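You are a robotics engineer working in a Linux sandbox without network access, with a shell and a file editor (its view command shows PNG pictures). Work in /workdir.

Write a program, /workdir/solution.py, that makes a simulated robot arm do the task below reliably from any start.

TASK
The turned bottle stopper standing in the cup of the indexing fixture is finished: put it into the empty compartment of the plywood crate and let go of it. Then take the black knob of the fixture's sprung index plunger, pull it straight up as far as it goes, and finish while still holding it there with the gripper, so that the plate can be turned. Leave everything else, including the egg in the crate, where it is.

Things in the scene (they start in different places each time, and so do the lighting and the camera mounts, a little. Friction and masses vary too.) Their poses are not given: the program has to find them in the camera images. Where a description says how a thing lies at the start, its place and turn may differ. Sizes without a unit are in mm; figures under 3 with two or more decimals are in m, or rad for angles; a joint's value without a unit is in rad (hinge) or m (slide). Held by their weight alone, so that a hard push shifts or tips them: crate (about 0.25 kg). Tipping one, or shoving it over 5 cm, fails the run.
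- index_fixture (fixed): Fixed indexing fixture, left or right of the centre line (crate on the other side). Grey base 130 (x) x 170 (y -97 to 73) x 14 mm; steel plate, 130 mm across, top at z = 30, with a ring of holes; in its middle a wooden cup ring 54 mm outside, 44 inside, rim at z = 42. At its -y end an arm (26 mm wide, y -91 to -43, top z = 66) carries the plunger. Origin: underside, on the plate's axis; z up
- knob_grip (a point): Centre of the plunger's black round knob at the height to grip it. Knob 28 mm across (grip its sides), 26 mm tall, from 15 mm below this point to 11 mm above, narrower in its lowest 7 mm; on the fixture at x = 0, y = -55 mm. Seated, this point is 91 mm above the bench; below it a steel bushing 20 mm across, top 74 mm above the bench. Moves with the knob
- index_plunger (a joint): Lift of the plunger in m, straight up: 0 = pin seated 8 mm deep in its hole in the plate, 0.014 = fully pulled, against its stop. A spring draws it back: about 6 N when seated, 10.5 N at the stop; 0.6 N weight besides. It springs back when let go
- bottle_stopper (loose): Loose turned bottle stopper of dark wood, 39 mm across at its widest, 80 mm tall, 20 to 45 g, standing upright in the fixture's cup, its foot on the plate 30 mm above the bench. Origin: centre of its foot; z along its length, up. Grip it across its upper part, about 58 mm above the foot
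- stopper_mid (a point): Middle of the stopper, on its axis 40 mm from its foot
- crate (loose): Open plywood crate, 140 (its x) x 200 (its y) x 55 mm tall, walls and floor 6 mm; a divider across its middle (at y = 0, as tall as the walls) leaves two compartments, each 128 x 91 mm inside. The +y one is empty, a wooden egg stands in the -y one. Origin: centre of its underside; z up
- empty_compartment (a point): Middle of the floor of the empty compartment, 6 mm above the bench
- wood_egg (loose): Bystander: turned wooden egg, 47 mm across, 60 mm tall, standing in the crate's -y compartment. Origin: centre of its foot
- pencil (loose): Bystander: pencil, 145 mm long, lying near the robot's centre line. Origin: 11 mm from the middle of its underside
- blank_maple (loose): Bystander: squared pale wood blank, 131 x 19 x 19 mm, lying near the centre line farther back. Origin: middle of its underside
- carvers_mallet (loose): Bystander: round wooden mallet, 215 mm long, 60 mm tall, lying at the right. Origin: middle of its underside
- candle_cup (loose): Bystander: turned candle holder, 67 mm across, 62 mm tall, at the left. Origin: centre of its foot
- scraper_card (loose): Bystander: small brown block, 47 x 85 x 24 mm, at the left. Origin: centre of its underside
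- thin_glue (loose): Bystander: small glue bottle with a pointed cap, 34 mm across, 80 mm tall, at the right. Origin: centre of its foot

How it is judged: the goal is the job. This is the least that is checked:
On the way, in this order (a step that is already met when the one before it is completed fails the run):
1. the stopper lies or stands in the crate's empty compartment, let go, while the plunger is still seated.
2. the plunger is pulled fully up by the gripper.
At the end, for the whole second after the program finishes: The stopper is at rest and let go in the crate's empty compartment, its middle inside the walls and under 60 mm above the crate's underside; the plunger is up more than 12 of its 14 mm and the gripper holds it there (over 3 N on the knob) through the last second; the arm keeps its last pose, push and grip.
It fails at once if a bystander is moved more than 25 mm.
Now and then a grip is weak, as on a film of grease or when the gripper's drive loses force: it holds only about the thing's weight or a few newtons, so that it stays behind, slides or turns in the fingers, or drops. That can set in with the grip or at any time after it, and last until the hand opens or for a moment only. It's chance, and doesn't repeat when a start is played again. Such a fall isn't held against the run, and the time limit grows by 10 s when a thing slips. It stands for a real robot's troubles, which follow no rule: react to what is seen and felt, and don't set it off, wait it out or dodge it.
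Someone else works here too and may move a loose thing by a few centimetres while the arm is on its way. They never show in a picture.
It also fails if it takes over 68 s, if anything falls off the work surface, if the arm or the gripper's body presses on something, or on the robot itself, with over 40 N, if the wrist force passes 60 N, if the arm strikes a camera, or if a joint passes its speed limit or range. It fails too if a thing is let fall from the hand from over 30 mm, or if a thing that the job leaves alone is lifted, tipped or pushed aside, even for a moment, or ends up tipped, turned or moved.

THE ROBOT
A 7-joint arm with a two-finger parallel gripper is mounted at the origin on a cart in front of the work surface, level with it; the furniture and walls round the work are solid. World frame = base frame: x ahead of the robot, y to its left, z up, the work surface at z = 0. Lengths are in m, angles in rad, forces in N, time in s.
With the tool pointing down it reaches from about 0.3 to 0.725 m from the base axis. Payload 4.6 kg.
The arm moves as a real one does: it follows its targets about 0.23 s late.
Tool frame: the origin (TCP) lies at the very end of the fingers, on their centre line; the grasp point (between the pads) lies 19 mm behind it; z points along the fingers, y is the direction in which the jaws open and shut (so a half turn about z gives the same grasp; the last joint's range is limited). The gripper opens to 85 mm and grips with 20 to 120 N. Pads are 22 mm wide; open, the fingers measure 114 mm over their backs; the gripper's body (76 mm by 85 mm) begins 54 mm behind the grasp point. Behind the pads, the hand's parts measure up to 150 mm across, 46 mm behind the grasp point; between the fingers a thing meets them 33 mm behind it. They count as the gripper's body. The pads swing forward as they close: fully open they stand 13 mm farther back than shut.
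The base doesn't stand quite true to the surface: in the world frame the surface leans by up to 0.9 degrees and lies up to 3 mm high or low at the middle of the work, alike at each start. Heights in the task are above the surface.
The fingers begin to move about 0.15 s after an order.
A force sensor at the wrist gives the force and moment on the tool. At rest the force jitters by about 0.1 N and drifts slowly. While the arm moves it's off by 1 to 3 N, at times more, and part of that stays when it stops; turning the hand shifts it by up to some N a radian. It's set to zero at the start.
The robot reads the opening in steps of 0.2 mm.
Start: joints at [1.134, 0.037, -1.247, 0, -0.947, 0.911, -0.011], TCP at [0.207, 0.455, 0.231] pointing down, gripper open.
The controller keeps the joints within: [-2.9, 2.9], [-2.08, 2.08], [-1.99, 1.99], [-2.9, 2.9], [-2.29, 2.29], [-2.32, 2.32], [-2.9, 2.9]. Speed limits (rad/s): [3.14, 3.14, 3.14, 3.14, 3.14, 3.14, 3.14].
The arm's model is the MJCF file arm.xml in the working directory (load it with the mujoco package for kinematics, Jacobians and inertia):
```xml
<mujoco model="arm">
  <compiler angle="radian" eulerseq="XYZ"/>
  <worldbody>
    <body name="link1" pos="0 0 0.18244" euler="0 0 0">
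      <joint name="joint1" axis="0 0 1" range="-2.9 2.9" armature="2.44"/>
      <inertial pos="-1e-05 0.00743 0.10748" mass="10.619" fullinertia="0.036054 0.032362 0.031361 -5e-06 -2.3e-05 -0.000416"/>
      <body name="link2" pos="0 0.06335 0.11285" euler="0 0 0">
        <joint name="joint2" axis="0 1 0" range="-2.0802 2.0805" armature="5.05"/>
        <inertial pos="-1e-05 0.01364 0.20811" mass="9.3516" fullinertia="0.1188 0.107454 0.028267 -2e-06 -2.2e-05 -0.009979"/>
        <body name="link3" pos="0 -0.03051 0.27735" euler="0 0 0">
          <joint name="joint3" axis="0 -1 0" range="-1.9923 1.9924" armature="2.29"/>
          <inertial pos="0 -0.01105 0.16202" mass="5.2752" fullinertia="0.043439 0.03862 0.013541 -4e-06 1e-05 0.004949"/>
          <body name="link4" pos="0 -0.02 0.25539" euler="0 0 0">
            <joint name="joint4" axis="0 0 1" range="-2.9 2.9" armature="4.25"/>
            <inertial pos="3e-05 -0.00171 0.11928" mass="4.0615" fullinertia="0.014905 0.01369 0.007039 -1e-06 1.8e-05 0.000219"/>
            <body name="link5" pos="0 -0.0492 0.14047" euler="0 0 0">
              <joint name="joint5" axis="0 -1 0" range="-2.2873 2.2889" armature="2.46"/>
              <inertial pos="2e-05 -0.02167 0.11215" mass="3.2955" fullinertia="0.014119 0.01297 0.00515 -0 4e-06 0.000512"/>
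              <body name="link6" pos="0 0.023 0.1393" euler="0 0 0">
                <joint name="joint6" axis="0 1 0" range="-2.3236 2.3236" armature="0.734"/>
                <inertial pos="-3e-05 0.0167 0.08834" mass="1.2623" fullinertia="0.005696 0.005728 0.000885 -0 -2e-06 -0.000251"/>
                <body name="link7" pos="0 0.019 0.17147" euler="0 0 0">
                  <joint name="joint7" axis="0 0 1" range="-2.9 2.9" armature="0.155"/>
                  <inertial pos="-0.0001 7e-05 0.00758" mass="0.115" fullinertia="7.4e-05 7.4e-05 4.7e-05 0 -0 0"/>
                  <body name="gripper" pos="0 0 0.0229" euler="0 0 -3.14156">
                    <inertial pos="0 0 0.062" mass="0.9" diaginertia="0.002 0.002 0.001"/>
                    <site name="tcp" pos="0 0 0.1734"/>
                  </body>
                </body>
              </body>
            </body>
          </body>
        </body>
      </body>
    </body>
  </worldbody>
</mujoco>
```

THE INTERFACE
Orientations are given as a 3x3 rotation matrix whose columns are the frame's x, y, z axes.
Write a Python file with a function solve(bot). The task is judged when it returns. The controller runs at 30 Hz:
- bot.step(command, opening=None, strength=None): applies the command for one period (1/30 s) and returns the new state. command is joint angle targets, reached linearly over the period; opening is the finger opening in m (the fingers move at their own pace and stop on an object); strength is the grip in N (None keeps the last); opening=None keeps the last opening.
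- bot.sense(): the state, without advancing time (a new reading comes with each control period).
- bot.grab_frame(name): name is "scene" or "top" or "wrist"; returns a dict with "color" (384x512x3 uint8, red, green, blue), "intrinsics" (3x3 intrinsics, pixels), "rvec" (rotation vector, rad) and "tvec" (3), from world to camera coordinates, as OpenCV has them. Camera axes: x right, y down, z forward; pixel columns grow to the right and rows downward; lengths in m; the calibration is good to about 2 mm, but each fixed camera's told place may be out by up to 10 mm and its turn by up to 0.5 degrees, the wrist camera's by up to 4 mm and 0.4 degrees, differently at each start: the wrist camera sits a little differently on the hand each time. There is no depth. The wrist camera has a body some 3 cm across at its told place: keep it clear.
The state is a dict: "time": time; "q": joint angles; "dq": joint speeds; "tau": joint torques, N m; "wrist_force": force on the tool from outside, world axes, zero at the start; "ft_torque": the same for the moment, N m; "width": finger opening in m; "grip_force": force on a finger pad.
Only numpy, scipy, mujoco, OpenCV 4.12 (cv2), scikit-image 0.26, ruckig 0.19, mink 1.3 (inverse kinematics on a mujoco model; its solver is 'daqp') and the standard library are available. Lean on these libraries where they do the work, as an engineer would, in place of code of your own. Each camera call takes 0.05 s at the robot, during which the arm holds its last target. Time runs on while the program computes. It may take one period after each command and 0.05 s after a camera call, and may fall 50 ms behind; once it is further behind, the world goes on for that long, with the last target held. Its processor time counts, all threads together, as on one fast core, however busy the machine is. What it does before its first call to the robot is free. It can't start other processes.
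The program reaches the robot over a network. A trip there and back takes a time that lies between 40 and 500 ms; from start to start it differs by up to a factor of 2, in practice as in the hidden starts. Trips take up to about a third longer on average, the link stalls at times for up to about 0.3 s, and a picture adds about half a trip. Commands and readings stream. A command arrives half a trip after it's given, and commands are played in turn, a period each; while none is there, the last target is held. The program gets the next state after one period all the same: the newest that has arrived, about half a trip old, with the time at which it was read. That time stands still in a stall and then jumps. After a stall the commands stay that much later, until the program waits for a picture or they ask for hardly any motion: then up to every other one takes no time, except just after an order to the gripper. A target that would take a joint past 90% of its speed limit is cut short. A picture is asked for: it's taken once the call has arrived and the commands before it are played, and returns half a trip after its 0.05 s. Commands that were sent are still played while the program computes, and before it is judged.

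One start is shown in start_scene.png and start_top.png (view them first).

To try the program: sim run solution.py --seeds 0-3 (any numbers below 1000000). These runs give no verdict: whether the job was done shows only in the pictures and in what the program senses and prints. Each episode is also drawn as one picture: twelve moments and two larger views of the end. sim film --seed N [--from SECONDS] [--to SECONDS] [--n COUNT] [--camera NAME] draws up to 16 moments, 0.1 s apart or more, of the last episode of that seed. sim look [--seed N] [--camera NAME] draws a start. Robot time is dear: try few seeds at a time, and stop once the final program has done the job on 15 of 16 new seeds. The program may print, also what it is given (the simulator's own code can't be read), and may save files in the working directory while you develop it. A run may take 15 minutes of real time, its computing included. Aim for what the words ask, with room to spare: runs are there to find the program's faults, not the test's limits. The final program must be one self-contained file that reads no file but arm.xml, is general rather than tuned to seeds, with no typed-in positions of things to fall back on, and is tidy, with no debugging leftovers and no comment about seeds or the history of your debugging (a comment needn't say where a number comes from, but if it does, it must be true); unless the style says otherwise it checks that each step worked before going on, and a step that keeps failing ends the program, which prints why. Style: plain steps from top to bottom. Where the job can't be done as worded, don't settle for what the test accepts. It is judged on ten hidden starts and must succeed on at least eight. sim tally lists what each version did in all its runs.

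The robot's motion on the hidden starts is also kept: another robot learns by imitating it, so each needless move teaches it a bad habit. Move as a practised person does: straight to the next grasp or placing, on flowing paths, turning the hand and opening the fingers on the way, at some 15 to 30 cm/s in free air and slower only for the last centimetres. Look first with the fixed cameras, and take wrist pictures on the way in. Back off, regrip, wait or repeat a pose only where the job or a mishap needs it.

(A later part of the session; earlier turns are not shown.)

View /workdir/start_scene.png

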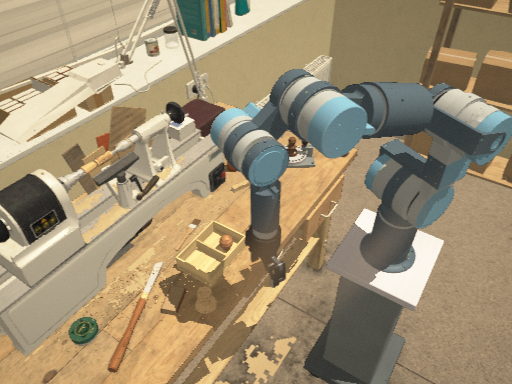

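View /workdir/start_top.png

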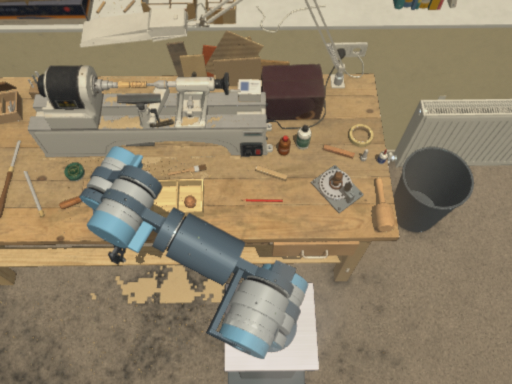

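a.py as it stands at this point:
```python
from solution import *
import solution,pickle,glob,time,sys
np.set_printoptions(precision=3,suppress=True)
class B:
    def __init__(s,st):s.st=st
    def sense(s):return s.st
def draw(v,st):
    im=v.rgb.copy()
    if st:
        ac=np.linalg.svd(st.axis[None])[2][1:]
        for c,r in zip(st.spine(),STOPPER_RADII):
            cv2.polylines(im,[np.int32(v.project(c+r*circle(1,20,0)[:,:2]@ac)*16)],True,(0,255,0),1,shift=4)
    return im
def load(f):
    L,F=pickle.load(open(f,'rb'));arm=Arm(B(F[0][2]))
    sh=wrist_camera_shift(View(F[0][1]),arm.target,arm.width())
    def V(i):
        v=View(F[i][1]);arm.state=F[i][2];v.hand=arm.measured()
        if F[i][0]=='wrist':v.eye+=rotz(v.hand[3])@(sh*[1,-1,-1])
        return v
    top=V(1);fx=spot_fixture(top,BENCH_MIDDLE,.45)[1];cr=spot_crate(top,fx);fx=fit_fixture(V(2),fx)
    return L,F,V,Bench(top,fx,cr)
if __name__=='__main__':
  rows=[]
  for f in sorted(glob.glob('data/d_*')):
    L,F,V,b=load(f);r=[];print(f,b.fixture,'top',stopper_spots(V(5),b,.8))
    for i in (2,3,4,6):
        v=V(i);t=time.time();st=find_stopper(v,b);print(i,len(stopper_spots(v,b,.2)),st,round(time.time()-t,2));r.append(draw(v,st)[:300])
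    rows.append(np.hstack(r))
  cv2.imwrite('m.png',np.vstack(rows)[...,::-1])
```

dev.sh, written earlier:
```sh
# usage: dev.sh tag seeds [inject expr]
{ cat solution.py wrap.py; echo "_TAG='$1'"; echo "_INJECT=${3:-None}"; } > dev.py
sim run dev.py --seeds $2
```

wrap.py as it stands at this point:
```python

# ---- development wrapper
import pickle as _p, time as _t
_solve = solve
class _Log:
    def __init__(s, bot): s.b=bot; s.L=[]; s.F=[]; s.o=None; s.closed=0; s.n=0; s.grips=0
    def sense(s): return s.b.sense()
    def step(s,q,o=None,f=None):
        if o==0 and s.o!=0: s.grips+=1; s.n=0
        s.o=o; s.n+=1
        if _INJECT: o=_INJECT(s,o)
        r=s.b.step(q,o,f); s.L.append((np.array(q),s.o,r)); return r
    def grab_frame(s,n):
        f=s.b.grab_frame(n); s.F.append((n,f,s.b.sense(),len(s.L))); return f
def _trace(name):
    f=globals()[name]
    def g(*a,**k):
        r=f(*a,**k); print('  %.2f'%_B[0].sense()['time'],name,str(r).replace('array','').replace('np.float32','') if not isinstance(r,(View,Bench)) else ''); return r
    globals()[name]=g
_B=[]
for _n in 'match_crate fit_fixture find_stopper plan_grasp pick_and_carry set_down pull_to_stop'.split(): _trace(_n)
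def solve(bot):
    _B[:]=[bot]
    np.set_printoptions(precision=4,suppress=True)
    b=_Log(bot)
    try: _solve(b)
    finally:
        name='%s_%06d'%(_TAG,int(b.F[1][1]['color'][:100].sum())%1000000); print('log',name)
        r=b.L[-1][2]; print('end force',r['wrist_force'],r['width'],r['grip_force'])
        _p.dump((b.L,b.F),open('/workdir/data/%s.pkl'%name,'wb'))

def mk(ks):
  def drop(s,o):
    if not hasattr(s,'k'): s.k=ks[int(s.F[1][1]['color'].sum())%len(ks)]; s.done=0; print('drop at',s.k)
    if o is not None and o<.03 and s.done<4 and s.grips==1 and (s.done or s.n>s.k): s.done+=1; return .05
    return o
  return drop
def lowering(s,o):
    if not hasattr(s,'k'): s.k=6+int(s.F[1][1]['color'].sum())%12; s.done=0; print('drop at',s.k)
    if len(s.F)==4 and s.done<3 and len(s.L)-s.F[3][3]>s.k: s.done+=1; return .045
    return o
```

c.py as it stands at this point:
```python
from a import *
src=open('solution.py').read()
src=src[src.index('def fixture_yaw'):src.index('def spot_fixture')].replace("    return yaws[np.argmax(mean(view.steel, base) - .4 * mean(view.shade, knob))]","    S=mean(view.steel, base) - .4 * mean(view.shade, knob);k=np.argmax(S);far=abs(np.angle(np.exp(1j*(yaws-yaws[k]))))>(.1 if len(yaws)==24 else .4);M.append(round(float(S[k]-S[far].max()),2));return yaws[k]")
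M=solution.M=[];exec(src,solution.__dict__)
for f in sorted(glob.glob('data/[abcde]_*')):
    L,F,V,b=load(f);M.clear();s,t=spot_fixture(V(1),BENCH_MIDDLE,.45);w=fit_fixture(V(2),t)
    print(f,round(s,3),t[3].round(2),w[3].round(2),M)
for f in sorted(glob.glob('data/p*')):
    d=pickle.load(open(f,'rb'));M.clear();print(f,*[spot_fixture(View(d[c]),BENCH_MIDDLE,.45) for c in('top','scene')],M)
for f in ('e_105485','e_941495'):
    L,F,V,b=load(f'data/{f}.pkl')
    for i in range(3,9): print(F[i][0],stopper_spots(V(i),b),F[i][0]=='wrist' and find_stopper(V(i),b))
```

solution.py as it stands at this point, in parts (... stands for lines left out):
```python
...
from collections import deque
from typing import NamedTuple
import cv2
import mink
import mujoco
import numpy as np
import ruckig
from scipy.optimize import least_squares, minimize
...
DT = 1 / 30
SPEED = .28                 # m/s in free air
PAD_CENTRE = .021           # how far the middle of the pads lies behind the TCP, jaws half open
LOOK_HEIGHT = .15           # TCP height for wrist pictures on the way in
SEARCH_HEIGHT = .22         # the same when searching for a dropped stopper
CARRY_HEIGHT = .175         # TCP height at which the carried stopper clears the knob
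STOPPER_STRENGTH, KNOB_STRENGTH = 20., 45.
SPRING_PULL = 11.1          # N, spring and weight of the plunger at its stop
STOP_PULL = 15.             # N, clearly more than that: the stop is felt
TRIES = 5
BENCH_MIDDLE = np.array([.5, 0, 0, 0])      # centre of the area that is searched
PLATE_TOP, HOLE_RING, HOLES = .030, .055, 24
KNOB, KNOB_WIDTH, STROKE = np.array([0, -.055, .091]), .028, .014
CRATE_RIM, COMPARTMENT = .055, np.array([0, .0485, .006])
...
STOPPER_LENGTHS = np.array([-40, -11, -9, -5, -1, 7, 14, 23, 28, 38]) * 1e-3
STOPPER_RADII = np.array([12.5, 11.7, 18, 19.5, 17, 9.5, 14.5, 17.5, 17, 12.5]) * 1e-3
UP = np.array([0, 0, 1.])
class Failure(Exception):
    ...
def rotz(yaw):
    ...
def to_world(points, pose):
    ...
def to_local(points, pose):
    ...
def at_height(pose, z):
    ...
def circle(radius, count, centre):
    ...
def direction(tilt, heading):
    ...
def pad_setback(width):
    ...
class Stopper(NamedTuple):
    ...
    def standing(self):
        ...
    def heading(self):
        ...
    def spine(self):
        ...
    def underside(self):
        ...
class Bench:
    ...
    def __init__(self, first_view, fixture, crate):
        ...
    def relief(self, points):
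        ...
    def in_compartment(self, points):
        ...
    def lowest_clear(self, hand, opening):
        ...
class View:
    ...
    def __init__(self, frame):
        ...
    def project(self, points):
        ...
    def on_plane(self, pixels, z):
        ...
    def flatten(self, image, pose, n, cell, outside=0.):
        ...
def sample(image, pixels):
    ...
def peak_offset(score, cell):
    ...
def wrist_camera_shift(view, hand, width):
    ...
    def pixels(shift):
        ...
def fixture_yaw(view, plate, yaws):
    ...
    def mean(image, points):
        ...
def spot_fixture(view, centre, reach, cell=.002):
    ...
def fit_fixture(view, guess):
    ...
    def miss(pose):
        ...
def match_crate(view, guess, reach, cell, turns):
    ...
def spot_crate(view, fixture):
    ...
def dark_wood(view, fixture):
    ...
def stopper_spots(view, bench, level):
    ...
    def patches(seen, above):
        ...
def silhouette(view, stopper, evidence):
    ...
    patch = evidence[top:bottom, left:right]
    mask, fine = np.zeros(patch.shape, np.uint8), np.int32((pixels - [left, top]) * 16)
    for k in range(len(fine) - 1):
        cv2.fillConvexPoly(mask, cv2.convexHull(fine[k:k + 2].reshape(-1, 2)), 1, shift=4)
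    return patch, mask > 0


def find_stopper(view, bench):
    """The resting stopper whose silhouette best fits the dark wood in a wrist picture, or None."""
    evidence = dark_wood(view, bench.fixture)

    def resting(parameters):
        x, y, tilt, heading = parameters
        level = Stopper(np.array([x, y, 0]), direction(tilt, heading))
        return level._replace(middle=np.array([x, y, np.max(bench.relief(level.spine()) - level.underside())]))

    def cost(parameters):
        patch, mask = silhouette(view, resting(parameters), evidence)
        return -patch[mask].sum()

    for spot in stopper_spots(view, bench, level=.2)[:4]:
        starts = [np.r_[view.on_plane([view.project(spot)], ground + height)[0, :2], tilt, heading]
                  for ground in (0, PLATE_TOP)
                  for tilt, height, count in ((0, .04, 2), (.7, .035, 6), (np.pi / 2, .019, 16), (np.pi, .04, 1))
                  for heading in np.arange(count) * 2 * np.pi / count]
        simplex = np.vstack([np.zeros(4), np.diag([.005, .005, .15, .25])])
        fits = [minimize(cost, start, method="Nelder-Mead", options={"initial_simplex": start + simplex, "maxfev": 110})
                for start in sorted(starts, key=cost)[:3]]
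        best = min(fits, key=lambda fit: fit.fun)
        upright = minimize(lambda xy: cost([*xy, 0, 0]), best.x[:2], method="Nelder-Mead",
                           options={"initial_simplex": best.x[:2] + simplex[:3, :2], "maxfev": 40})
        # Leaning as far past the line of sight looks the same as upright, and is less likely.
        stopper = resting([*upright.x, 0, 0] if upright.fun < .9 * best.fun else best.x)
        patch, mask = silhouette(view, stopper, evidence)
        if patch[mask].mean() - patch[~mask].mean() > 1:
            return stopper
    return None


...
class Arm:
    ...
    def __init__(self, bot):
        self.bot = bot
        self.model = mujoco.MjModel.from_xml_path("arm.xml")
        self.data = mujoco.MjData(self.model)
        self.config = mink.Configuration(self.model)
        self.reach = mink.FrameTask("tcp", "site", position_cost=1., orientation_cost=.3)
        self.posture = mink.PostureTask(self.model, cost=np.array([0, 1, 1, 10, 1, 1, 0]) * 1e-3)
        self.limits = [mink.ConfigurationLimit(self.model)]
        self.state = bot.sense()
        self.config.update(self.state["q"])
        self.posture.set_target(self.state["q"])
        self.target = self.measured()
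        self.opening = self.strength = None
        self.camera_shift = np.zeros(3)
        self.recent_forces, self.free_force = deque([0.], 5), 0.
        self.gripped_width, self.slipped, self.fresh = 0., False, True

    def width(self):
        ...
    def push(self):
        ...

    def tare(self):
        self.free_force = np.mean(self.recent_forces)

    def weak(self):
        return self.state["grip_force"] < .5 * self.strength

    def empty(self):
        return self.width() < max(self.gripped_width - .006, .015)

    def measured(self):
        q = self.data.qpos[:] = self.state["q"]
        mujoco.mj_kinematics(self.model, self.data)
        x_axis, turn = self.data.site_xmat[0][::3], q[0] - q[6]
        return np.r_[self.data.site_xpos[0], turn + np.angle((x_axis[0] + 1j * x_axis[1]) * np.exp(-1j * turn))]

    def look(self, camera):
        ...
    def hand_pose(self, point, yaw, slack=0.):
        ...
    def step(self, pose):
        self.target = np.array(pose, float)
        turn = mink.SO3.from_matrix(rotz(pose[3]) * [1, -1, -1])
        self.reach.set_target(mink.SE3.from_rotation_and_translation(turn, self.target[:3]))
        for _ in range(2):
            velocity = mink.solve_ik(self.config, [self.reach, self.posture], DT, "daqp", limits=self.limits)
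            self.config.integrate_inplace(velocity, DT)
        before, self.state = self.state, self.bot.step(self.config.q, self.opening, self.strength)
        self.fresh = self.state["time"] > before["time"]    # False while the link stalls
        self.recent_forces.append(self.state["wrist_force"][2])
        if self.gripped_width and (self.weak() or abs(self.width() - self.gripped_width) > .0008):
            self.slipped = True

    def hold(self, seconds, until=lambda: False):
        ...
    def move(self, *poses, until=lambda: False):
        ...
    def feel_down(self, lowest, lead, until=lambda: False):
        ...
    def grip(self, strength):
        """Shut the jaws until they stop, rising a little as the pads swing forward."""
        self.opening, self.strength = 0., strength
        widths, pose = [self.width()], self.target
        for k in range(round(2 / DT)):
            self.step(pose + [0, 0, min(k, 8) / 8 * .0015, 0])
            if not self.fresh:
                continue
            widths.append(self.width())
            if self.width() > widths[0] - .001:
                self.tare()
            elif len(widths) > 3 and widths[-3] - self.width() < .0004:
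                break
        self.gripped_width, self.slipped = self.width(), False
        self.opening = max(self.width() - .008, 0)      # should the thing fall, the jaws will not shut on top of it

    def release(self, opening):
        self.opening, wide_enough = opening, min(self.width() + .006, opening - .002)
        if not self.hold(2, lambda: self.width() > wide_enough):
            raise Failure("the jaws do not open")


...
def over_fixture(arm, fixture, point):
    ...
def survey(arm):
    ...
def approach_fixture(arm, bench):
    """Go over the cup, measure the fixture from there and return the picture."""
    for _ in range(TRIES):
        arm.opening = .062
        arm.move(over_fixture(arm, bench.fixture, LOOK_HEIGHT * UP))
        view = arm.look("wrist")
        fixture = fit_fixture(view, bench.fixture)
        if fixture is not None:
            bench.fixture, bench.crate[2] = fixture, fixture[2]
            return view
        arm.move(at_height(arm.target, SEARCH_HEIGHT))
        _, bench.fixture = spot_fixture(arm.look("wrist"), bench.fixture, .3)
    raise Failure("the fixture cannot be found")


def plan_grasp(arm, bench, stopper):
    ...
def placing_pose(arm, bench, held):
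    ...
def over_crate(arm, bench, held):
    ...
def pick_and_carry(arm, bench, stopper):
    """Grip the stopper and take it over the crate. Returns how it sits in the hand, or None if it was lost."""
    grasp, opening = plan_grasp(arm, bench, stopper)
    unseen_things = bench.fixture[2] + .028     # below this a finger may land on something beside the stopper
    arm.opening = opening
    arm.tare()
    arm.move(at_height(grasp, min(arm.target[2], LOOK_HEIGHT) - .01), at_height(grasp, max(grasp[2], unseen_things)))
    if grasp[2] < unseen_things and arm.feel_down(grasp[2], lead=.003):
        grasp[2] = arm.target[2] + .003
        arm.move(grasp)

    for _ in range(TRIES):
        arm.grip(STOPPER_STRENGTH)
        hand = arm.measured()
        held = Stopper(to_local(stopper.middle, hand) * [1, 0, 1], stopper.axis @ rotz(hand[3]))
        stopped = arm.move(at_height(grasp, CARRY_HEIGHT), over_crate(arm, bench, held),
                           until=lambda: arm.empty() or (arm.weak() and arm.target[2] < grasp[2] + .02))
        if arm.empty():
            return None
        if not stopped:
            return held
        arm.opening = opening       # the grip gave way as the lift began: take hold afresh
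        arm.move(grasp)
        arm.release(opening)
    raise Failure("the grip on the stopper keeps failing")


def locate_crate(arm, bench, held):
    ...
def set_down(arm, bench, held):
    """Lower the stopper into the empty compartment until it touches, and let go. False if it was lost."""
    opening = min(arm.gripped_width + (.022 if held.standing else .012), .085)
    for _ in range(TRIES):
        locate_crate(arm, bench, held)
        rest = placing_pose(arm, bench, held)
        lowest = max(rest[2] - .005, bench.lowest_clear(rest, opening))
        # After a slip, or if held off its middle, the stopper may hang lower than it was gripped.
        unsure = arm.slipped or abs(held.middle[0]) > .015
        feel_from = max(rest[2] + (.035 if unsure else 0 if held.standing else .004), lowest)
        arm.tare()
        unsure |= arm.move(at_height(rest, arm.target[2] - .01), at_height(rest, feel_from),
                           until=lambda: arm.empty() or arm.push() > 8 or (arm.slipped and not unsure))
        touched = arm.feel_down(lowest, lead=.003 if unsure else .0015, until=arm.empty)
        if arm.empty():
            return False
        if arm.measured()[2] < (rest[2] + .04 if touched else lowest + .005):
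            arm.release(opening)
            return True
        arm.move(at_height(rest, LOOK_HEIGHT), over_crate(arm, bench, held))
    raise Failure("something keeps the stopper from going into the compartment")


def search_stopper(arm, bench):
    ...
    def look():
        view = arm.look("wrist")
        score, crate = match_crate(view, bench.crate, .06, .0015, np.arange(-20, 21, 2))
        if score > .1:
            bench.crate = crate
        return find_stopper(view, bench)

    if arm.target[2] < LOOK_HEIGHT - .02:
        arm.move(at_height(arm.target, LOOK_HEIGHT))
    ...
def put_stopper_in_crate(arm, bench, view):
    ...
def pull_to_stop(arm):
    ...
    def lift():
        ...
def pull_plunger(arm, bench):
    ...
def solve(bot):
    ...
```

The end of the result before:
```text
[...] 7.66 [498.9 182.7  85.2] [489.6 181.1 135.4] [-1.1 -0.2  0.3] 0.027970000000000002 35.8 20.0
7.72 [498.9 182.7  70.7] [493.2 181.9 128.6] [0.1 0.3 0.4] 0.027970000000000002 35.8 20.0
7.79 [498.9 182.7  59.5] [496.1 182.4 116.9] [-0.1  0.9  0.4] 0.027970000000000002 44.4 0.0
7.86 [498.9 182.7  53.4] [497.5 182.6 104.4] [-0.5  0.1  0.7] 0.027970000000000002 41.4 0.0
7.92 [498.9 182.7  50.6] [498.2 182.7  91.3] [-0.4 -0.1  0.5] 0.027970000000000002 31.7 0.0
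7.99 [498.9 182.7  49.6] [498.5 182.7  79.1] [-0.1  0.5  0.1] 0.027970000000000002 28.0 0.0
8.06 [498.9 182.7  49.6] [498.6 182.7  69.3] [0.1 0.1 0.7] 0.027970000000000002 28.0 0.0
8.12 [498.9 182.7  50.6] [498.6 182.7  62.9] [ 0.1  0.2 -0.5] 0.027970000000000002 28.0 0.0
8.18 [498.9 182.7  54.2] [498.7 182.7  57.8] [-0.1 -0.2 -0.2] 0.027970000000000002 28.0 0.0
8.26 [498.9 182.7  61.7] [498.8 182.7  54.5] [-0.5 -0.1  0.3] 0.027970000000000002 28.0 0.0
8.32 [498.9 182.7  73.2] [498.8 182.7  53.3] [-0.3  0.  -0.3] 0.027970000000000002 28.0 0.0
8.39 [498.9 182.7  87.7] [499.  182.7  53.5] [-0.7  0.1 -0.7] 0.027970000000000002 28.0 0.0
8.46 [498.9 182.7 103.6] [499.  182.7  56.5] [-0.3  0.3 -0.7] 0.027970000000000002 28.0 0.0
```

```bash
cd /workdir; python - <<'E'
s=open('solution.py').read()
def rep(a,b,n=1):
    global s
    assert s.count(a)==n,(s.count(a),a)
    s=s.replace(a,b)
rep("        self.gripped_width, self.slipped, self.fresh = 0., False, True\n","        self.gripped_width, self.slipped, self.lost = None, False, False\n        self.fresh = True\n")
rep('''    def empty(self):
        return self.width() < max(self.gripped_width - .006, .015)

''','')
rep('''        if self.gripped_width and (self.weak() or abs(self.width() - self.gripped_width) > .0008):
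            self.slipped = True
''','''        if self.gripped_width is not None:
            self.watch_grip()

    def watch_grip(self):
        """Note a slip; once the thing is gone, open at once so as not to come down on it."""
        self.slipped |= self.weak() or abs(self.width() - self.gripped_width) > .0008
        if self.width() < max(self.gripped_width - .006, .015):
            self.lost = True
            self.open_to(min(self.gripped_width + .012, .085))

    def open_to(self, opening):
        self.opening, self.gripped_width = opening, None
''')
rep("self.gripped_width, self.slipped = self.width(), False","self.gripped_width, self.slipped, self.lost = self.width(), False, False")
rep('''        self.opening, wide_enough = opening, min(self.width() + .006, opening - .002)
''','''        self.open_to(opening)
        wide_enough = min(self.width() + .006, opening - .002)
''')
rep("arm.opening = .062","arm.open_to(.062)",2)
rep("arm.opening = opening       # the","arm.open_to(opening)        # the")
rep("arm.opening = opening\n","arm.open_to(opening)\n")
rep("until=arm.empty)","until=lambda: arm.lost)")
s=s.replace("arm.empty()","arm.lost")
open('solution.py','w').write(s)
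E
sed -n '/^# -* moving/,$p' solution.py
```

```text
# ---------------------------------------------------------------- moving

class Arm:
    """The robot, driven by poses of its downward-pointing hand."""

    def __init__(self, bot):
        self.bot = bot
        self.model = mujoco.MjModel.from_xml_path("arm.xml")
        self.data = mujoco.MjData(self.model)
        self.config = mink.Configuration(self.model)
        self.reach = mink.FrameTask("tcp", "site", position_cost=1., orientation_cost=.3)
        self.posture = mink.PostureTask(self.model, cost=np.array([0, 1, 1, 10, 1, 1, 0]) * 1e-3)
        self.limits = [mink.ConfigurationLimit(self.model)]
        self.state = bot.sense()
        self.config.update(self.state["q"])
        self.posture.set_target(self.state["q"])
        self.target = self.measured()
        self.opening = self.strength = None
        self.camera_shift = np.zeros(3)
        self.recent_forces, self.free_force = deque([0.], 5), 0.
        self.gripped_width, self.slipped, self.lost = None, False, False
        self.fresh = True

    def width(self):
        return self.state["width"]

    def push(self):
        """Upward force on the hand since the last tare()."""
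        return self.state["wrist_force"][2] - self.free_force

    def tare(self):
        self.free_force = np.mean(self.recent_forces)

    def weak(self):
        return self.state["grip_force"] < .5 * self.strength

    def measured(self):
        q = self.data.qpos[:] = self.state["q"]
        mujoco.mj_kinematics(self.model, self.data)
        x_axis, turn = self.data.site_xmat[0][::3], q[0] - q[6]
        return np.r_[self.data.site_xpos[0], turn + np.angle((x_axis[0] + 1j * x_axis[1]) * np.exp(-1j * turn))]

    def look(self, camera):
        view = View(self.bot.grab_frame(camera))
        self.state = self.bot.sense()
        if camera == "wrist":
            view.eye += rotz(self.target[3]) @ (self.camera_shift * [1, -1, -1])
        return view

    def hand_pose(self, point, yaw, slack=0.):
        """The pose at point with that yaw or its half turn: the nearer one that keeps the camera over the work."""
        bearing = np.arctan2(point[1], point[0])
        wanted = yaw + np.pi * np.arange(-4, 5)
        yaws = np.clip(wanted, bearing - 2.75, bearing + 2.75)
        yaws = yaws[abs(yaws - wanted) <= slack]
        camera_too_far = np.maximum(point[0] + .085 * np.cos(yaws) - .66, 0)
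        return np.r_[point, yaws[np.argmin(abs(yaws - self.target[3]) + 100 * camera_too_far)]]

    def step(self, pose):
        self.target = np.array(pose, float)
        turn = mink.SO3.from_matrix(rotz(pose[3]) * [1, -1, -1])
        self.reach.set_target(mink.SE3.from_rotation_and_translation(turn, self.target[:3]))
        for _ in range(2):
            velocity = mink.solve_ik(self.config, [self.reach, self.posture], DT, "daqp", limits=self.limits)
            self.config.integrate_inplace(velocity, DT)
        before, self.state = self.state, self.bot.step(self.config.q, self.opening, self.strength)
        self.fresh = self.state["time"] > before["time"]    # False while the link stalls
        self.recent_forces.append(self.state["wrist_force"][2])
        if self.gripped_width is not None:
            self.watch_grip()

    def watch_grip(self):
        """Note a slip; once the thing is gone, open at once so as not to come down on it."""
        self.slipped |= self.weak() or abs(self.width() - self.gripped_width) > .0008
        if self.width() < max(self.gripped_width - .006, .015):
            self.lost = True
            self.open_to(min(self.gripped_width + .012, .085))

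    def open_to(self, opening):
        self.opening, self.gripped_width = opening, None

    def hold(self, seconds, until=lambda: False):
        """Stay for some seconds, or return True as soon as until() holds."""
        for _ in range(round(seconds / DT)):
            if until():
                return True
            self.step(self.target)
        return until()

    def move(self, *poses, until=lambda: False):
        """Flow through the poses, each straight leg starting while the last one brakes.

        Brakes early and returns True if until() holds on the way.
        """
        origin, legs, end = self.target, [], 0
        for change in np.diff([origin, *poses], axis=0):
            length = max(np.linalg.norm(change[:3]), .2 * abs(change[3]), 1e-4)
            ask, timing = ruckig.InputParameter(1), ruckig.Trajectory(1)
            ask.target_position = [length]
            ask.max_velocity, ask.max_acceleration, ask.max_jerk = [SPEED], [.9], [6.]
            ruckig.Ruckig(1).calculate(ask, timing)
            start = end - min(.4, .5 * timing.duration, .7 * legs[-1][1].duration) if legs else 0
            legs.append((start, timing, change / length))
            end = start + timing.duration
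        clock, rate = 0, 1
        while clock < end and rate > 0:
            if rate < 1 or until():
                rate -= .125
            clock += rate * DT
            self.step(origin + sum(timing.at_time(np.clip(clock - start, 0, timing.duration))[0][0] * unit
                                   for start, timing, unit in legs))
        return rate < 1

    def feel_down(self, lowest, lead, until=lambda: False):
        """Sink to the lowest height, or return True on a touch. The target's lead on the hand bounds the force."""
        for _ in range(round(15 / DT)):
            height = self.measured()[2]
            if self.push() > 3:
                self.step(at_height(self.target, height + .0005))
                return True
            if height < lowest + .001 or until():
                break
            self.step(at_height(self.target, min(self.target[2], max(height - lead, lowest))))
        return False

    def grip(self, strength):
        """Shut the jaws until they stop, rising a little as the pads swing forward."""
        self.opening, self.strength = 0., strength
        widths, pose = [self.width()], self.target
        for k in range(round(2 / DT)):
            self.step(pose + [0, 0, min(k, 8) / 8 * .0015, 0])
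            if not self.fresh:
                continue
            widths.append(self.width())
            if self.width() > widths[0] - .001:
                self.tare()
            elif len(widths) > 3 and widths[-3] - self.width() < .0004:
                break
        self.gripped_width, self.slipped, self.lost = self.width(), False, False
        self.opening = max(self.width() - .008, 0)      # should the thing fall, the jaws will not shut on top of it

    def release(self, opening):
        self.open_to(opening)
        wide_enough = min(self.width() + .006, opening - .002)
        if not self.hold(2, lambda: self.width() > wide_enough):
            raise Failure("the jaws do not open")


# ---------------------------------------------------------------- the steps

def over_fixture(arm, fixture, point):
    """The hand pose at a point of the fixture, the jaws across the line from the cup to the knob."""
    return arm.hand_pose(to_world(point, fixture), fixture[3] + np.pi / 2, slack=.4)


def survey(arm):
    """Check the wrist camera's mount, and find the fixture and the crate roughly with the fixed cameras."""
    arm.camera_shift = wrist_camera_shift(arm.look("wrist"), arm.target, arm.width())
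    top = arm.look("top")
    score, fixture = spot_fixture(top, BENCH_MIDDLE, .45)
    if score < .025:
        score, fixture = max((score, fixture), spot_fixture(arm.look("scene"), BENCH_MIDDLE, .45), key=lambda s: s[0])
    return Bench(top, fixture, spot_crate(top, fixture))


def approach_fixture(arm, bench):
    """Go over the cup, measure the fixture from there and return the picture."""
    for _ in range(TRIES):
        arm.open_to(.062)
        arm.move(over_fixture(arm, bench.fixture, LOOK_HEIGHT * UP))
        view = arm.look("wrist")
        fixture = fit_fixture(view, bench.fixture)
        if fixture is not None:
            bench.fixture, bench.crate[2] = fixture, fixture[2]
            return view
        arm.move(at_height(arm.target, SEARCH_HEIGHT))
        _, bench.fixture = spot_fixture(arm.look("wrist"), bench.fixture, .3)
    raise Failure("the fixture cannot be found")


def plan_grasp(arm, bench, stopper):
    """Hand pose and opening of the first grasp on the stopper for which the fingers have room."""
    if stopper.standing:
        upright = abs(stopper.axis[2]) > .97
        yaw, turns = (arm.target[3], (0, .3, -.3, .6, -.6, 1, -1, 1.5)) if upright else (stopper.heading, (0, .4, -.4))
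        grasps = [(.018 * np.sign(stopper.axis[2]), yaw + turn, .062) for turn in turns]
    else:
        # Across the neck, the collar, the head, the head askew or the foot, else end to end.
        grasps = [(along, stopper.heading + turn, opening) for along, turn, opening in (
            (.008, 0, .056), (-.005, 0, .054), (.023, 0, .050), (.023, .45, .050), (.023, -.45, .050),
            (-.027, 0, .042), (0, np.pi / 2, .085))]
    for least_depth in (.005, -.004):
        for along, yaw, opening in grasps:
            point = stopper.middle + along * stopper.axis
            hand = arm.hand_pose(point - PAD_CENTRE * UP, yaw)
            hand[2] = max(hand[2], bench.lowest_clear(hand, opening))
            if point[2] - hand[2] > least_depth:
                return hand, opening
    raise Failure("the stopper lies where the fingers have no room")


def placing_pose(arm, bench, held):
    """The hand pose that rests the held stopper mid-compartment; a lying one goes along the longer side."""
    yaw = bench.crate[3] + (np.pi / 2 if held.standing else -held.heading)
    floor = to_world(COMPARTMENT, bench.crate)
    hand = arm.hand_pose(floor, yaw, slack=.2 if held.standing else 0)
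    hand[:3] -= rotz(hand[3]) @ np.r_[held.middle[:2], held.underside().min()]
    return hand


def over_crate(arm, bench, held):
    """Above the placing pose, set back so that the camera sees the divider past the fingers."""
    hand = placing_pose(arm, bench, held)
    return at_height(np.r_[to_world([-.02, 0, 0], hand), hand[3]], LOOK_HEIGHT)


def pick_and_carry(arm, bench, stopper):
    """Grip the stopper and take it over the crate. Returns how it sits in the hand, or None if it was lost."""
    grasp, opening = plan_grasp(arm, bench, stopper)
    unseen_things = bench.fixture[2] + .028     # below this a finger may land on something beside the stopper
    arm.open_to(opening)
    arm.tare()
    arm.move(at_height(grasp, min(arm.target[2], LOOK_HEIGHT) - .01), at_height(grasp, max(grasp[2], unseen_things)))
    if grasp[2] < unseen_things and arm.feel_down(grasp[2], lead=.003):
        grasp[2] = arm.target[2] + .003
        arm.move(grasp)

    for _ in range(TRIES):
        arm.grip(STOPPER_STRENGTH)
        hand = arm.measured()
        held = Stopper(to_local(stopper.middle, hand) * [1, 0, 1], stopper.axis @ rotz(hand[3]))
        stopped = arm.move(at_height(grasp, CARRY_HEIGHT), over_crate(arm, bench, held),
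                           until=lambda: arm.lost or (arm.weak() and arm.target[2] < grasp[2] + .02))
        if arm.lost:
            return None
        if not stopped:
            return held
        arm.open_to(opening)        # the grip gave way as the lift began: take hold afresh
        arm.move(grasp)
        arm.release(opening)
    raise Failure("the grip on the stopper keeps failing")


def locate_crate(arm, bench, held):
    """Measure the crate from above it, as it may have been moved."""
    for _ in range(TRIES):
        score, crate = match_crate(arm.look("wrist"), bench.crate, .08, .0012, np.arange(-24, 25, 2))
        if score > .18:
            bench.crate = crate
            return
        arm.move(at_height(arm.target, SEARCH_HEIGHT))
        _, bench.crate = match_crate(arm.look("wrist"), bench.crate, .2, .002, np.arange(-45, 46, 3))
        arm.move(over_crate(arm, bench, held))
    raise Failure("the crate cannot be found")


def set_down(arm, bench, held):
    """Lower the stopper into the empty compartment until it touches, and let go. False if it was lost."""
    opening = min(arm.gripped_width + (.022 if held.standing else .012), .085)
    for _ in range(TRIES):
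        locate_crate(arm, bench, held)
        rest = placing_pose(arm, bench, held)
        lowest = max(rest[2] - .005, bench.lowest_clear(rest, opening))
        # After a slip, or if held off its middle, the stopper may hang lower than it was gripped.
        unsure = arm.slipped or abs(held.middle[0]) > .015
        feel_from = max(rest[2] + (.035 if unsure else 0 if held.standing else .004), lowest)
        arm.tare()
        unsure |= arm.move(at_height(rest, arm.target[2] - .01), at_height(rest, feel_from),
                           until=lambda: arm.lost or arm.push() > 8 or (arm.slipped and not unsure))
        touched = arm.feel_down(lowest, lead=.003 if unsure else .0015, until=lambda: arm.lost)
        if arm.lost:
            return False
        if arm.measured()[2] < (rest[2] + .04 if touched else lowest + .005):
            arm.release(opening)
            return True
        arm.move(at_height(rest, LOOK_HEIGHT), over_crate(arm, bench, held))
    raise Failure("something keeps the stopper from going into the compartment")


def search_stopper(arm, bench):
    """Find the lost stopper: from where the hand is, else where the top camera suggests, else along its way."""
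    def look():
        view = arm.look("wrist")
        score, crate = match_crate(view, bench.crate, .06, .0015, np.arange(-20, 21, 2))
        if score > .1:
            bench.crate = crate
        return find_stopper(view, bench)

    if arm.target[2] < LOOK_HEIGHT - .02:
        arm.move(at_height(arm.target, LOOK_HEIGHT))
    arm.open_to(.062)
    arm.step(arm.target)
    stopper = look()
    if stopper is None:
        way = [bench.fixture[:3], (bench.fixture[:3] + bench.crate[:3]) / 2, bench.crate[:3]]
        way.sort(key=lambda point: np.linalg.norm(point - arm.target[:3]))
        for point in [*stopper_spots(arm.look("top"), bench, level=.8)[:2], *way]:
            arm.move(arm.hand_pose(np.r_[point[:2], SEARCH_HEIGHT], np.pi / 2, slack=.5))
            stopper = look()
            if stopper is not None:
                break
        else:
            raise Failure("the dropped stopper cannot be found")

    # Unless it is in the cup, it may still be rolling: follow it until two pictures agree.
    for _ in range(2 * TRIES):
        if stopper.standing and np.linalg.norm((stopper.middle - bench.fixture[:3])[:2]) < .02:
            return stopper
        if not bench.in_compartment(stopper.middle):
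            arm.move(arm.hand_pose(np.r_[stopper.middle[:2], LOOK_HEIGHT], stopper.heading))
        before, stopper = stopper, look()
        if stopper is None:
            return None
        if np.linalg.norm(stopper.middle - before.middle) < .003:
            return stopper
    raise Failure("the dropped stopper does not come to rest")


def put_stopper_in_crate(arm, bench, view):
    stopper = find_stopper(view, bench)
    for _ in range(TRIES):
        if stopper is not None:
            if bench.in_compartment(stopper.middle) and stopper.middle[2] < bench.crate[2] + CRATE_RIM:
                return
            held = pick_and_carry(arm, bench, stopper)
            if held is not None and set_down(arm, bench, held):
                return
            print("The stopper slipped out of the hand.")
        stopper = search_stopper(arm, bench)
    raise Failure("the stopper keeps getting lost")


def pull_to_stop(arm):
    """Pull the gripped knob straight up. True once the stop is felt and held, False if the knob slips."""
    seated = arm.measured()

    def lift():
        return arm.measured()[2] - seated[2]

    if arm.move(seated + [0, 0, STROKE + .001, 0], until=arm.weak):
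        return False
    while -arm.push() < STOP_PULL or lift() < STROKE - .002:
        if arm.weak() or -arm.push() > 35 or arm.target[2] > seated[2] + STROKE + .006:
            return False
        arm.step(arm.target + [0, 0, .002 * DT if arm.fresh else 0, 0])
    arm.step(arm.target - [0, 0, .0006, 0])     # takes back what the lagging arm has yet to do
    return not arm.hold(.3, until=lambda: arm.weak() or -arm.push() < SPRING_PULL - 2)


def pull_plunger(arm, bench):
    grip_point = KNOB + (.002 - PAD_CENTRE) * UP
    knob = over_fixture(arm, bench.fixture, grip_point)
    arm.move(at_height(arm.target, max(arm.target[2], .14)), at_height(knob, .15), knob)
    for _ in range(TRIES):
        arm.grip(KNOB_STRENGTH)
        on_knob = abs(arm.width() - KNOB_WIDTH) < .005
        if on_knob and pull_to_stop(arm):
            return
        print("The knob slipped." if on_knob else "The jaws missed the knob.")
        arm.release(.05)
        if on_knob:
            arm.move(knob)
        else:
            arm.move(at_height(knob, LOOK_HEIGHT))
            approach_fixture(arm, bench)
            knob = over_fixture(arm, bench.fixture, grip_point)
            arm.move(at_height(knob, LOOK_HEIGHT), knob)
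    raise Failure("the plunger cannot be held at its stop")


def solve(bot):
    arm = Arm(bot)
    try:
        bench = survey(arm)
        view = approach_fixture(arm, bench)
        put_stopper_in_crate(arm, bench, view)
        pull_plunger(arm, bench)
    except Failure as reason:
        print(f"Gave up: {reason}.")
    else:
        print("The stopper is in the crate and the plunger is held at its stop.")
```

```bash
cd /workdir; python - <<'E'
s=open('solution.py').read()
a='''        if arm.weak() or -arm.push() > 35 or arm.target[2] > seated[2] + STROKE + .006:
'''
assert a in s
s=s.replace(a,'''        left_behind = arm.weak() or (lift() > .008 and -arm.push() < 4)
        if left_behind or -arm.push() > 35 or arm.target[2] > seated[2] + STROKE + .006:
''')
open('solution.py','w').write(s)
w=open('wrap.py').read()
w=w.replace("s.L.append((np.array(q),s.o,r)); return r","s.L.append((np.array(q),s.o,r))\n        if getattr(s,'fake',0): r=dict(r,grip_force=20.,width=.036)\n        return r")
w+='''
def grease(s,o):
    if not hasattr(s,'c'): s.c=0
    if s.grips==1 and o is not None and 0<o<.03: s.c+=1
    s.fake=s.grips==1 and 0<s.c<25
    return .040 if s.grips==1 and 0<s.c<18 else o
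'''
open('wrap.py','w').write(w)
E
cat > c.py <<'E'
from a import *
src=open('solution.py').read()
src=src[src.index('def find_stopper'):src.index('# ---------------------------------------------------------------- moving')].replace("        if patch[mask].mean() - patch[~mask].mean() > 1:\n            return stopper","        M.append((round(float(patch[mask].mean() - patch[~mask].mean()),2),round(upright.fun/best.fun,2),(to_local(stopper.middle,bench.fixture)*1e3).round().tolist()))")
M=solution.M=[];exec(src,solution.__dict__)
for f in sorted(glob.glob('data/[abcde]_*')):
    L,F,V,b=load(f);M.clear();solution.find_stopper(V(2),b);print(f,M)
E
python c.py | sed 's/np.float64//g'; bash dev.sh g 26-27 grease | grep -v -e drawn -e printed -e fit_fix -e match_cr;  bash dev.sh g 28-32 "mk([28,31,34,37,40,44])" | grep -v -e drawn -e printed -e fit_fix -e match_cr
```

```text
data/a_096389.pkl [(1.45, (0.99), [1.0, -1.0, 70.0])]
data/a_470843.pkl [(1.43, (0.99), [1.0, 1.0, 70.0])]
data/a_685291.pkl [(1.41, (1.0), [1.0, 0.0, 70.0])]
data/a_927597.pkl [(1.45, (0.98), [2.0, -0.0, 70.0])]
data/b_050448.pkl [(1.46, (0.99), [3.0, 1.0, 70.0])]
data/b_346138.pkl [(1.5, (1.0), [1.0, -2.0, 70.0])]
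data/b_448594.pkl [(1.48, (0.99), [1.0, 0.0, 70.0])]
data/b_734413.pkl [(1.45, (0.99), [1.0, -2.0, 70.0])]
data/c_407851.pkl [(1.37, (0.96), [1.0, -2.0, 70.0])]
data/c_442924.pkl [(1.48, (1.0), [-1.0, -0.0, 70.0])]
data/c_603342.pkl [(1.5, (1.0), [-1.0, -1.0, 70.0])]
data/c_624908.pkl [(1.34, (1.0), [3.0, 2.0, 70.0])]
data/c_741544.pkl [(1.49, (0.99), [2.0, 1.0, 70.0]), (0.8, (-1.21), [-125.0, -110.0, 38.0]), (0.65, (0.13), [-258.0, -1.0, 19.0])]
data/c_811407.pkl [(1.41, (1.0), [1.0, 1.0, 70.0])]
data/d_166547.pkl [(1.44, (0.99), [2.0, 0.0, 70.0])]
data/d_342231.pkl [(1.46, (0.99), [0.0, -2.0, 70.0])]
data/d_467040.pkl [(1.34, (0.98), [-0.0, -2.0, 70.0])]
data/d_802347.pkl [(1.48, (1.0), [-1.0, -2.0, 70.0])]
data/d_829003.pkl [(1.47, (1.0), [1.0, -1.0, 70.0])]
data/d_925445.pkl [(1.35, (1.0), [2.0, 0.0, 70.0]), (0.58, (0.66), [-22.0, 119.0, 23.0]), (1.18, (0.4), [33.0, -151.0, 33.0])]
data/e_010247.pkl [(1.47, (1.0), [-0.0, -1.0, 70.0])]
data/e_063431.pkl [(1.46, (0.99), [1.0, -0.0, 70.0])]
data/e_105485.pkl [(1.43, (1.0), [-0.0, -0.0, 70.0])]
data/e_465628.pkl [(1.45, (0.99), [1.0, -1.0, 70.0])]
data/e_563947.pkl [(1.47, (1.0), [1.0, -1.0, 70.0])]
data/e_941495.pkl [(1.48, (1.0), [0.0, -0.0, 70.0]), (-0.0, (0.02), [4060.0, -26125.0, 40.0])]
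seed 26: ran (16.52 s, 0.41 s of it while the program computed)
  peaks (forces smoothed over 0.04 s; joint_speed as a share of its limit): {'wrist_N': 19.93, 'joint_speed': 0.25}
      2.58 find_stopper Stopper(middle=([0.4866, 0.1378, 0.0695]), axis=([0., 0., 1.]))
      2.58 plan_grasp (([0.4866, 0.1378, 0.0665, 1.4137]), 0.062)
      5.08 pick_and_carry None
    The stopper slipped out of the hand.
      5.40 find_stopper Stopper(middle=([0.4868, 0.1373, 0.0695]), axis=([0., 0., 1.]))
      5.40 plan_grasp (([0.4868, 0.1373, 0.0665, 1.3396]), 0.062)
      8.90 pick_and_carry Stopper(middle=([-0.0001,  0.    ,  0.0007]), axis=([0., 0., 1.]))
      10.90 set_down True
      15.14 pull_to_stop True
    The stopper is in the crate and the plunger is held at its stop.
    log g_780208
    end force [  5.8013  -3.9285 -19.4045] 0.0264 45.35364770097658
seed 27: ran (26.77 s, 0.85 s of it while the program computed)
  peaks (forces smoothed over 0.04 s; joint_speed as a share of its limit): {'wrist_N': 26.65, 'joint_speed': 0.25}
      3.60 find_stopper Stopper(middle=([ 0.472 , -0.1765,  0.0704]), axis=([0., 0., 1.]))
      3.60 plan_grasp (([ 0.472 , -0.1765,  0.0674,  0.9425]), 0.062)
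      6.23 pick_and_carry None
    The stopper slipped out of the hand.
      6.64 find_stopper None
      8.12 find_stopper Stopper(middle=([ 0.471 , -0.167 ,  0.0654]), axis=([-0.0156,  0.7742,  0.6328]))
      9.67 find_stopper Stopper(middle=([ 0.4726, -0.1762,  0.0704]), axis=([0., 0., 1.]))
      9.67 plan_grasp (([ 0.4726, -0.1762,  0.0674,  1.5909]), 0.062)
      13.44 pick_and_carry None
    The stopper slipped out of the hand.
      13.87 find_stopper Stopper(middle=([ 0.4728, -0.1765,  0.0704]), axis=([0., 0., 1.]))
      13.87 plan_grasp (([ 0.4728, -0.1765,  0.0674,  1.579 ]), 0.062)
      17.97 pick_and_carry Stopper(middle=([0.0001, 0.    , 0.0009]), axis=([0., 0., 1.]))
      20.50 set_down True
      25.40 pull_to_stop True
    The stopper is in the crate and the plunger is held at its stop.
    log g_328968
    end force [  7.9866  -1.2101 -25.1894] 0.0264 45.76519337366335
2 run
seed 28: ran (27.56 s, 0.97 s of it while the program computed)
  peaks (forces smoothed over 0.04 s; joint_speed as a share of its limit): {'wrist_N': 24.61, 'joint_speed': 0.44}
    drop at 37
      2.70 find_stopper Stopper(middle=([0.5506, 0.1626, 0.0689]), axis=([0., 0., 1.]))
      2.70 plan_grasp (([0.5506, 0.1626, 0.0659, 1.2043]), 0.062)
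      5.63 pick_and_carry None
    The stopper slipped out of the hand.
      5.88 find_stopper None
      6.86 find_stopper None
      8.20 find_stopper None
      10.30 find_stopper Stopper(middle=([0.5624, 0.1635, 0.0598]), axis=([-0.978 ,  0.1155, -0.1737]))
      12.08 find_stopper Stopper(middle=([0.5612, 0.1629, 0.0566]), axis=([-0.993 ,  0.0818, -0.0857]))
      15.08 find_stopper Stopper(middle=([0.5758, 0.1618, 0.0688]), axis=([ 0.3517, -0.0875, -0.932 ]))
      15.93 find_stopper Stopper(middle=([0.5763, 0.1613, 0.0689]), axis=([ 0.2932,  0.0121, -0.956 ]))
      15.93 plan_grasp (([0.571 , 0.1611, 0.0651, 0.0413]), 0.062)
      19.64 pick_and_carry Stopper(middle=([ 0.005 , -0.    ,  0.0022]), axis=([ 0.2935,  0.    , -0.956 ]))
      21.98 set_down True
      26.18 pull_to_stop True
    The stopper is in the crate and the plunger is held at its stop.
    log g_167557
    end force [  6.0888  -0.81   -23.5315] 0.0264 45.642480205278844
seed 29: ran (24.81 s, 0.57 s of it while the program computed)
  peaks (forces smoothed over 0.04 s; joint_speed as a share of its limit): {'wrist_N': 23.07, 'joint_speed': 0.59}
    drop at 34
      2.79 find_stopper Stopper(middle=([0.4979, 0.1524, 0.0693]), axis=([0., 0., 1.]))
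      2.79 plan_grasp (([0.4979, 0.1524, 0.0663, 1.5184]), 0.062)
      5.66 pick_and_carry None
    The stopper slipped out of the hand.
      5.91 find_stopper None
      8.06 find_stopper Stopper(middle=([0.4443, 0.2759, 0.0195]), axis=([-0.292 ,  0.9491, -0.1182]))
      9.27 find_stopper Stopper(middle=([0.4449, 0.2755, 0.0186]), axis=([-0.3162,  0.9454, -0.079 ]))
      9.27 plan_grasp (([0.4423, 0.2831, 0.0083, 1.8935]), 0.056)
      16.51 pick_and_carry Stopper(middle=([-0.008 ,  0.    ,  0.0099]), axis=([ 0.9969, -0.    , -0.079 ]))
      18.72 set_down True
      23.38 pull_to_stop True
    The stopper is in the crate and the plunger is held at its stop.
    log g_704886
    end force [  2.3878  -8.6151 -21.9886] 0.0264 45.54204249638133
seed 30: ran (17.72 s, 0.41 s of it while the program computed)
  peaks (forces smoothed over 0.04 s; joint_speed as a share of its limit): {'wrist_N': 22.36, 'joint_speed': 0.49}
    drop at 28
      2.42 find_stopper Stopper(middle=([0.4478, 0.2649, 0.0692]), axis=([0., 0., 1.]))
      2.42 plan_grasp (([0.4478, 0.2649, 0.0662, 2.2515]), 0.062)
      5.09 pick_and_carry None
    The stopper slipped out of the hand.
      5.48 find_stopper Stopper(middle=([0.4434, 0.2679, 0.0692]), axis=([0., 0., 1.]))
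      5.48 plan_grasp (([0.4434, 0.2679, 0.0662, 2.0845]), 0.062)
      9.58 pick_and_carry Stopper(middle=([0.0001, 0.    , 0.001 ]), axis=([0., 0., 1.]))
      11.93 set_down True
      16.30 pull_to_stop True
    The stopper is in the crate and the plunger is held at its stop.
    log g_769829
    end force [  6.9661   0.6364 -21.1696] 0.0264 45.493454213719815
seed 31: ran (23.76 s, 0.7 s of it while the program computed)
  peaks (forces smoothed over 0.04 s; joint_speed as a share of its limit): {'wrist_N': 24.24, 'joint_speed': 0.51}
    drop at 44
      3.73 find_stopper Stopper(middle=([ 0.4141, -0.2461,  0.0707]), axis=([0., 0., 1.]))
      3.73 plan_grasp (([ 0.4141, -0.2461,  0.0677,  1.5708]), 0.062)
      6.86 pick_and_carry None
    The stopper slipped out of the hand.
      7.17 find_stopper Stopper(middle=([ 0.531 , -0.1107,  0.0199]), axis=([ 0.892 ,  0.4487, -0.0542]))
      8.57 find_stopper Stopper(middle=([ 0.5357, -0.1074,  0.0198]), axis=([ 0.842 ,  0.5349, -0.0705]))
      9.57 find_stopper Stopper(middle=([ 0.5361, -0.1076,  0.0198]), axis=([ 0.8385,  0.5405, -0.0693]))
      9.57 plan_grasp (([ 0.5429, -0.1033,  0.0097,  0.5726]), 0.056)
      15.57 pick_and_carry Stopper(middle=([-0.008 ,  0.    ,  0.0097]), axis=([ 0.9976, -0.    , -0.0693]))
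      17.67 set_down True
      22.40 pull_to_stop True
    The stopper is in the crate and the plunger is held at its stop.
    log g_000053
    end force [  6.3883  -2.0381 -22.663 ] 0.0264 45.60492628603242
seed 32: ran (24.55 s, 0.67 s of it while the program computed)
  peaks (forces smoothed over 0.04 s; joint_speed as a share of its limit): {'wrist_N': 20.51, 'joint_speed': 0.56}
    drop at 37
      3.39 find_stopper Stopper(middle=([ 0.4757, -0.1084,  0.0701]), axis=([0., 0., 1.]))
      3.39 plan_grasp (([ 0.4757, -0.1084,  0.0671,  1.6755]), 0.062)
      6.33 pick_and_carry None
    The stopper slipped out of the hand.
      6.68 find_stopper Stopper(middle=([0.4359, 0.1703, 0.0197]), axis=([ 0.2542, -0.967 ,  0.0198]))
      8.01 find_stopper Stopper(middle=([0.4282, 0.1696, 0.0192]), axis=([ 0.0459, -0.9965, -0.0693]))
      8.97 find_stopper Stopper(middle=([0.4284, 0.1688, 0.0193]), axis=([ 0.0415, -0.9964, -0.0737]))
      8.97 plan_grasp (([0.4287, 0.1608, 0.0091, 1.6124]), 0.056)
      15.33 pick_and_carry Stopper(middle=([0.008 , 0.    , 0.0098]), axis=([-0.9973,  0.    , -0.0737]))
      17.41 set_down True
      23.15 pull_to_stop True
    The stopper is in the crate and the plunger is held at its stop.
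    log g_336625
    end force [  6.8133   1.844  -19.3506] 0.0264 45.39378812885843
5 run
```

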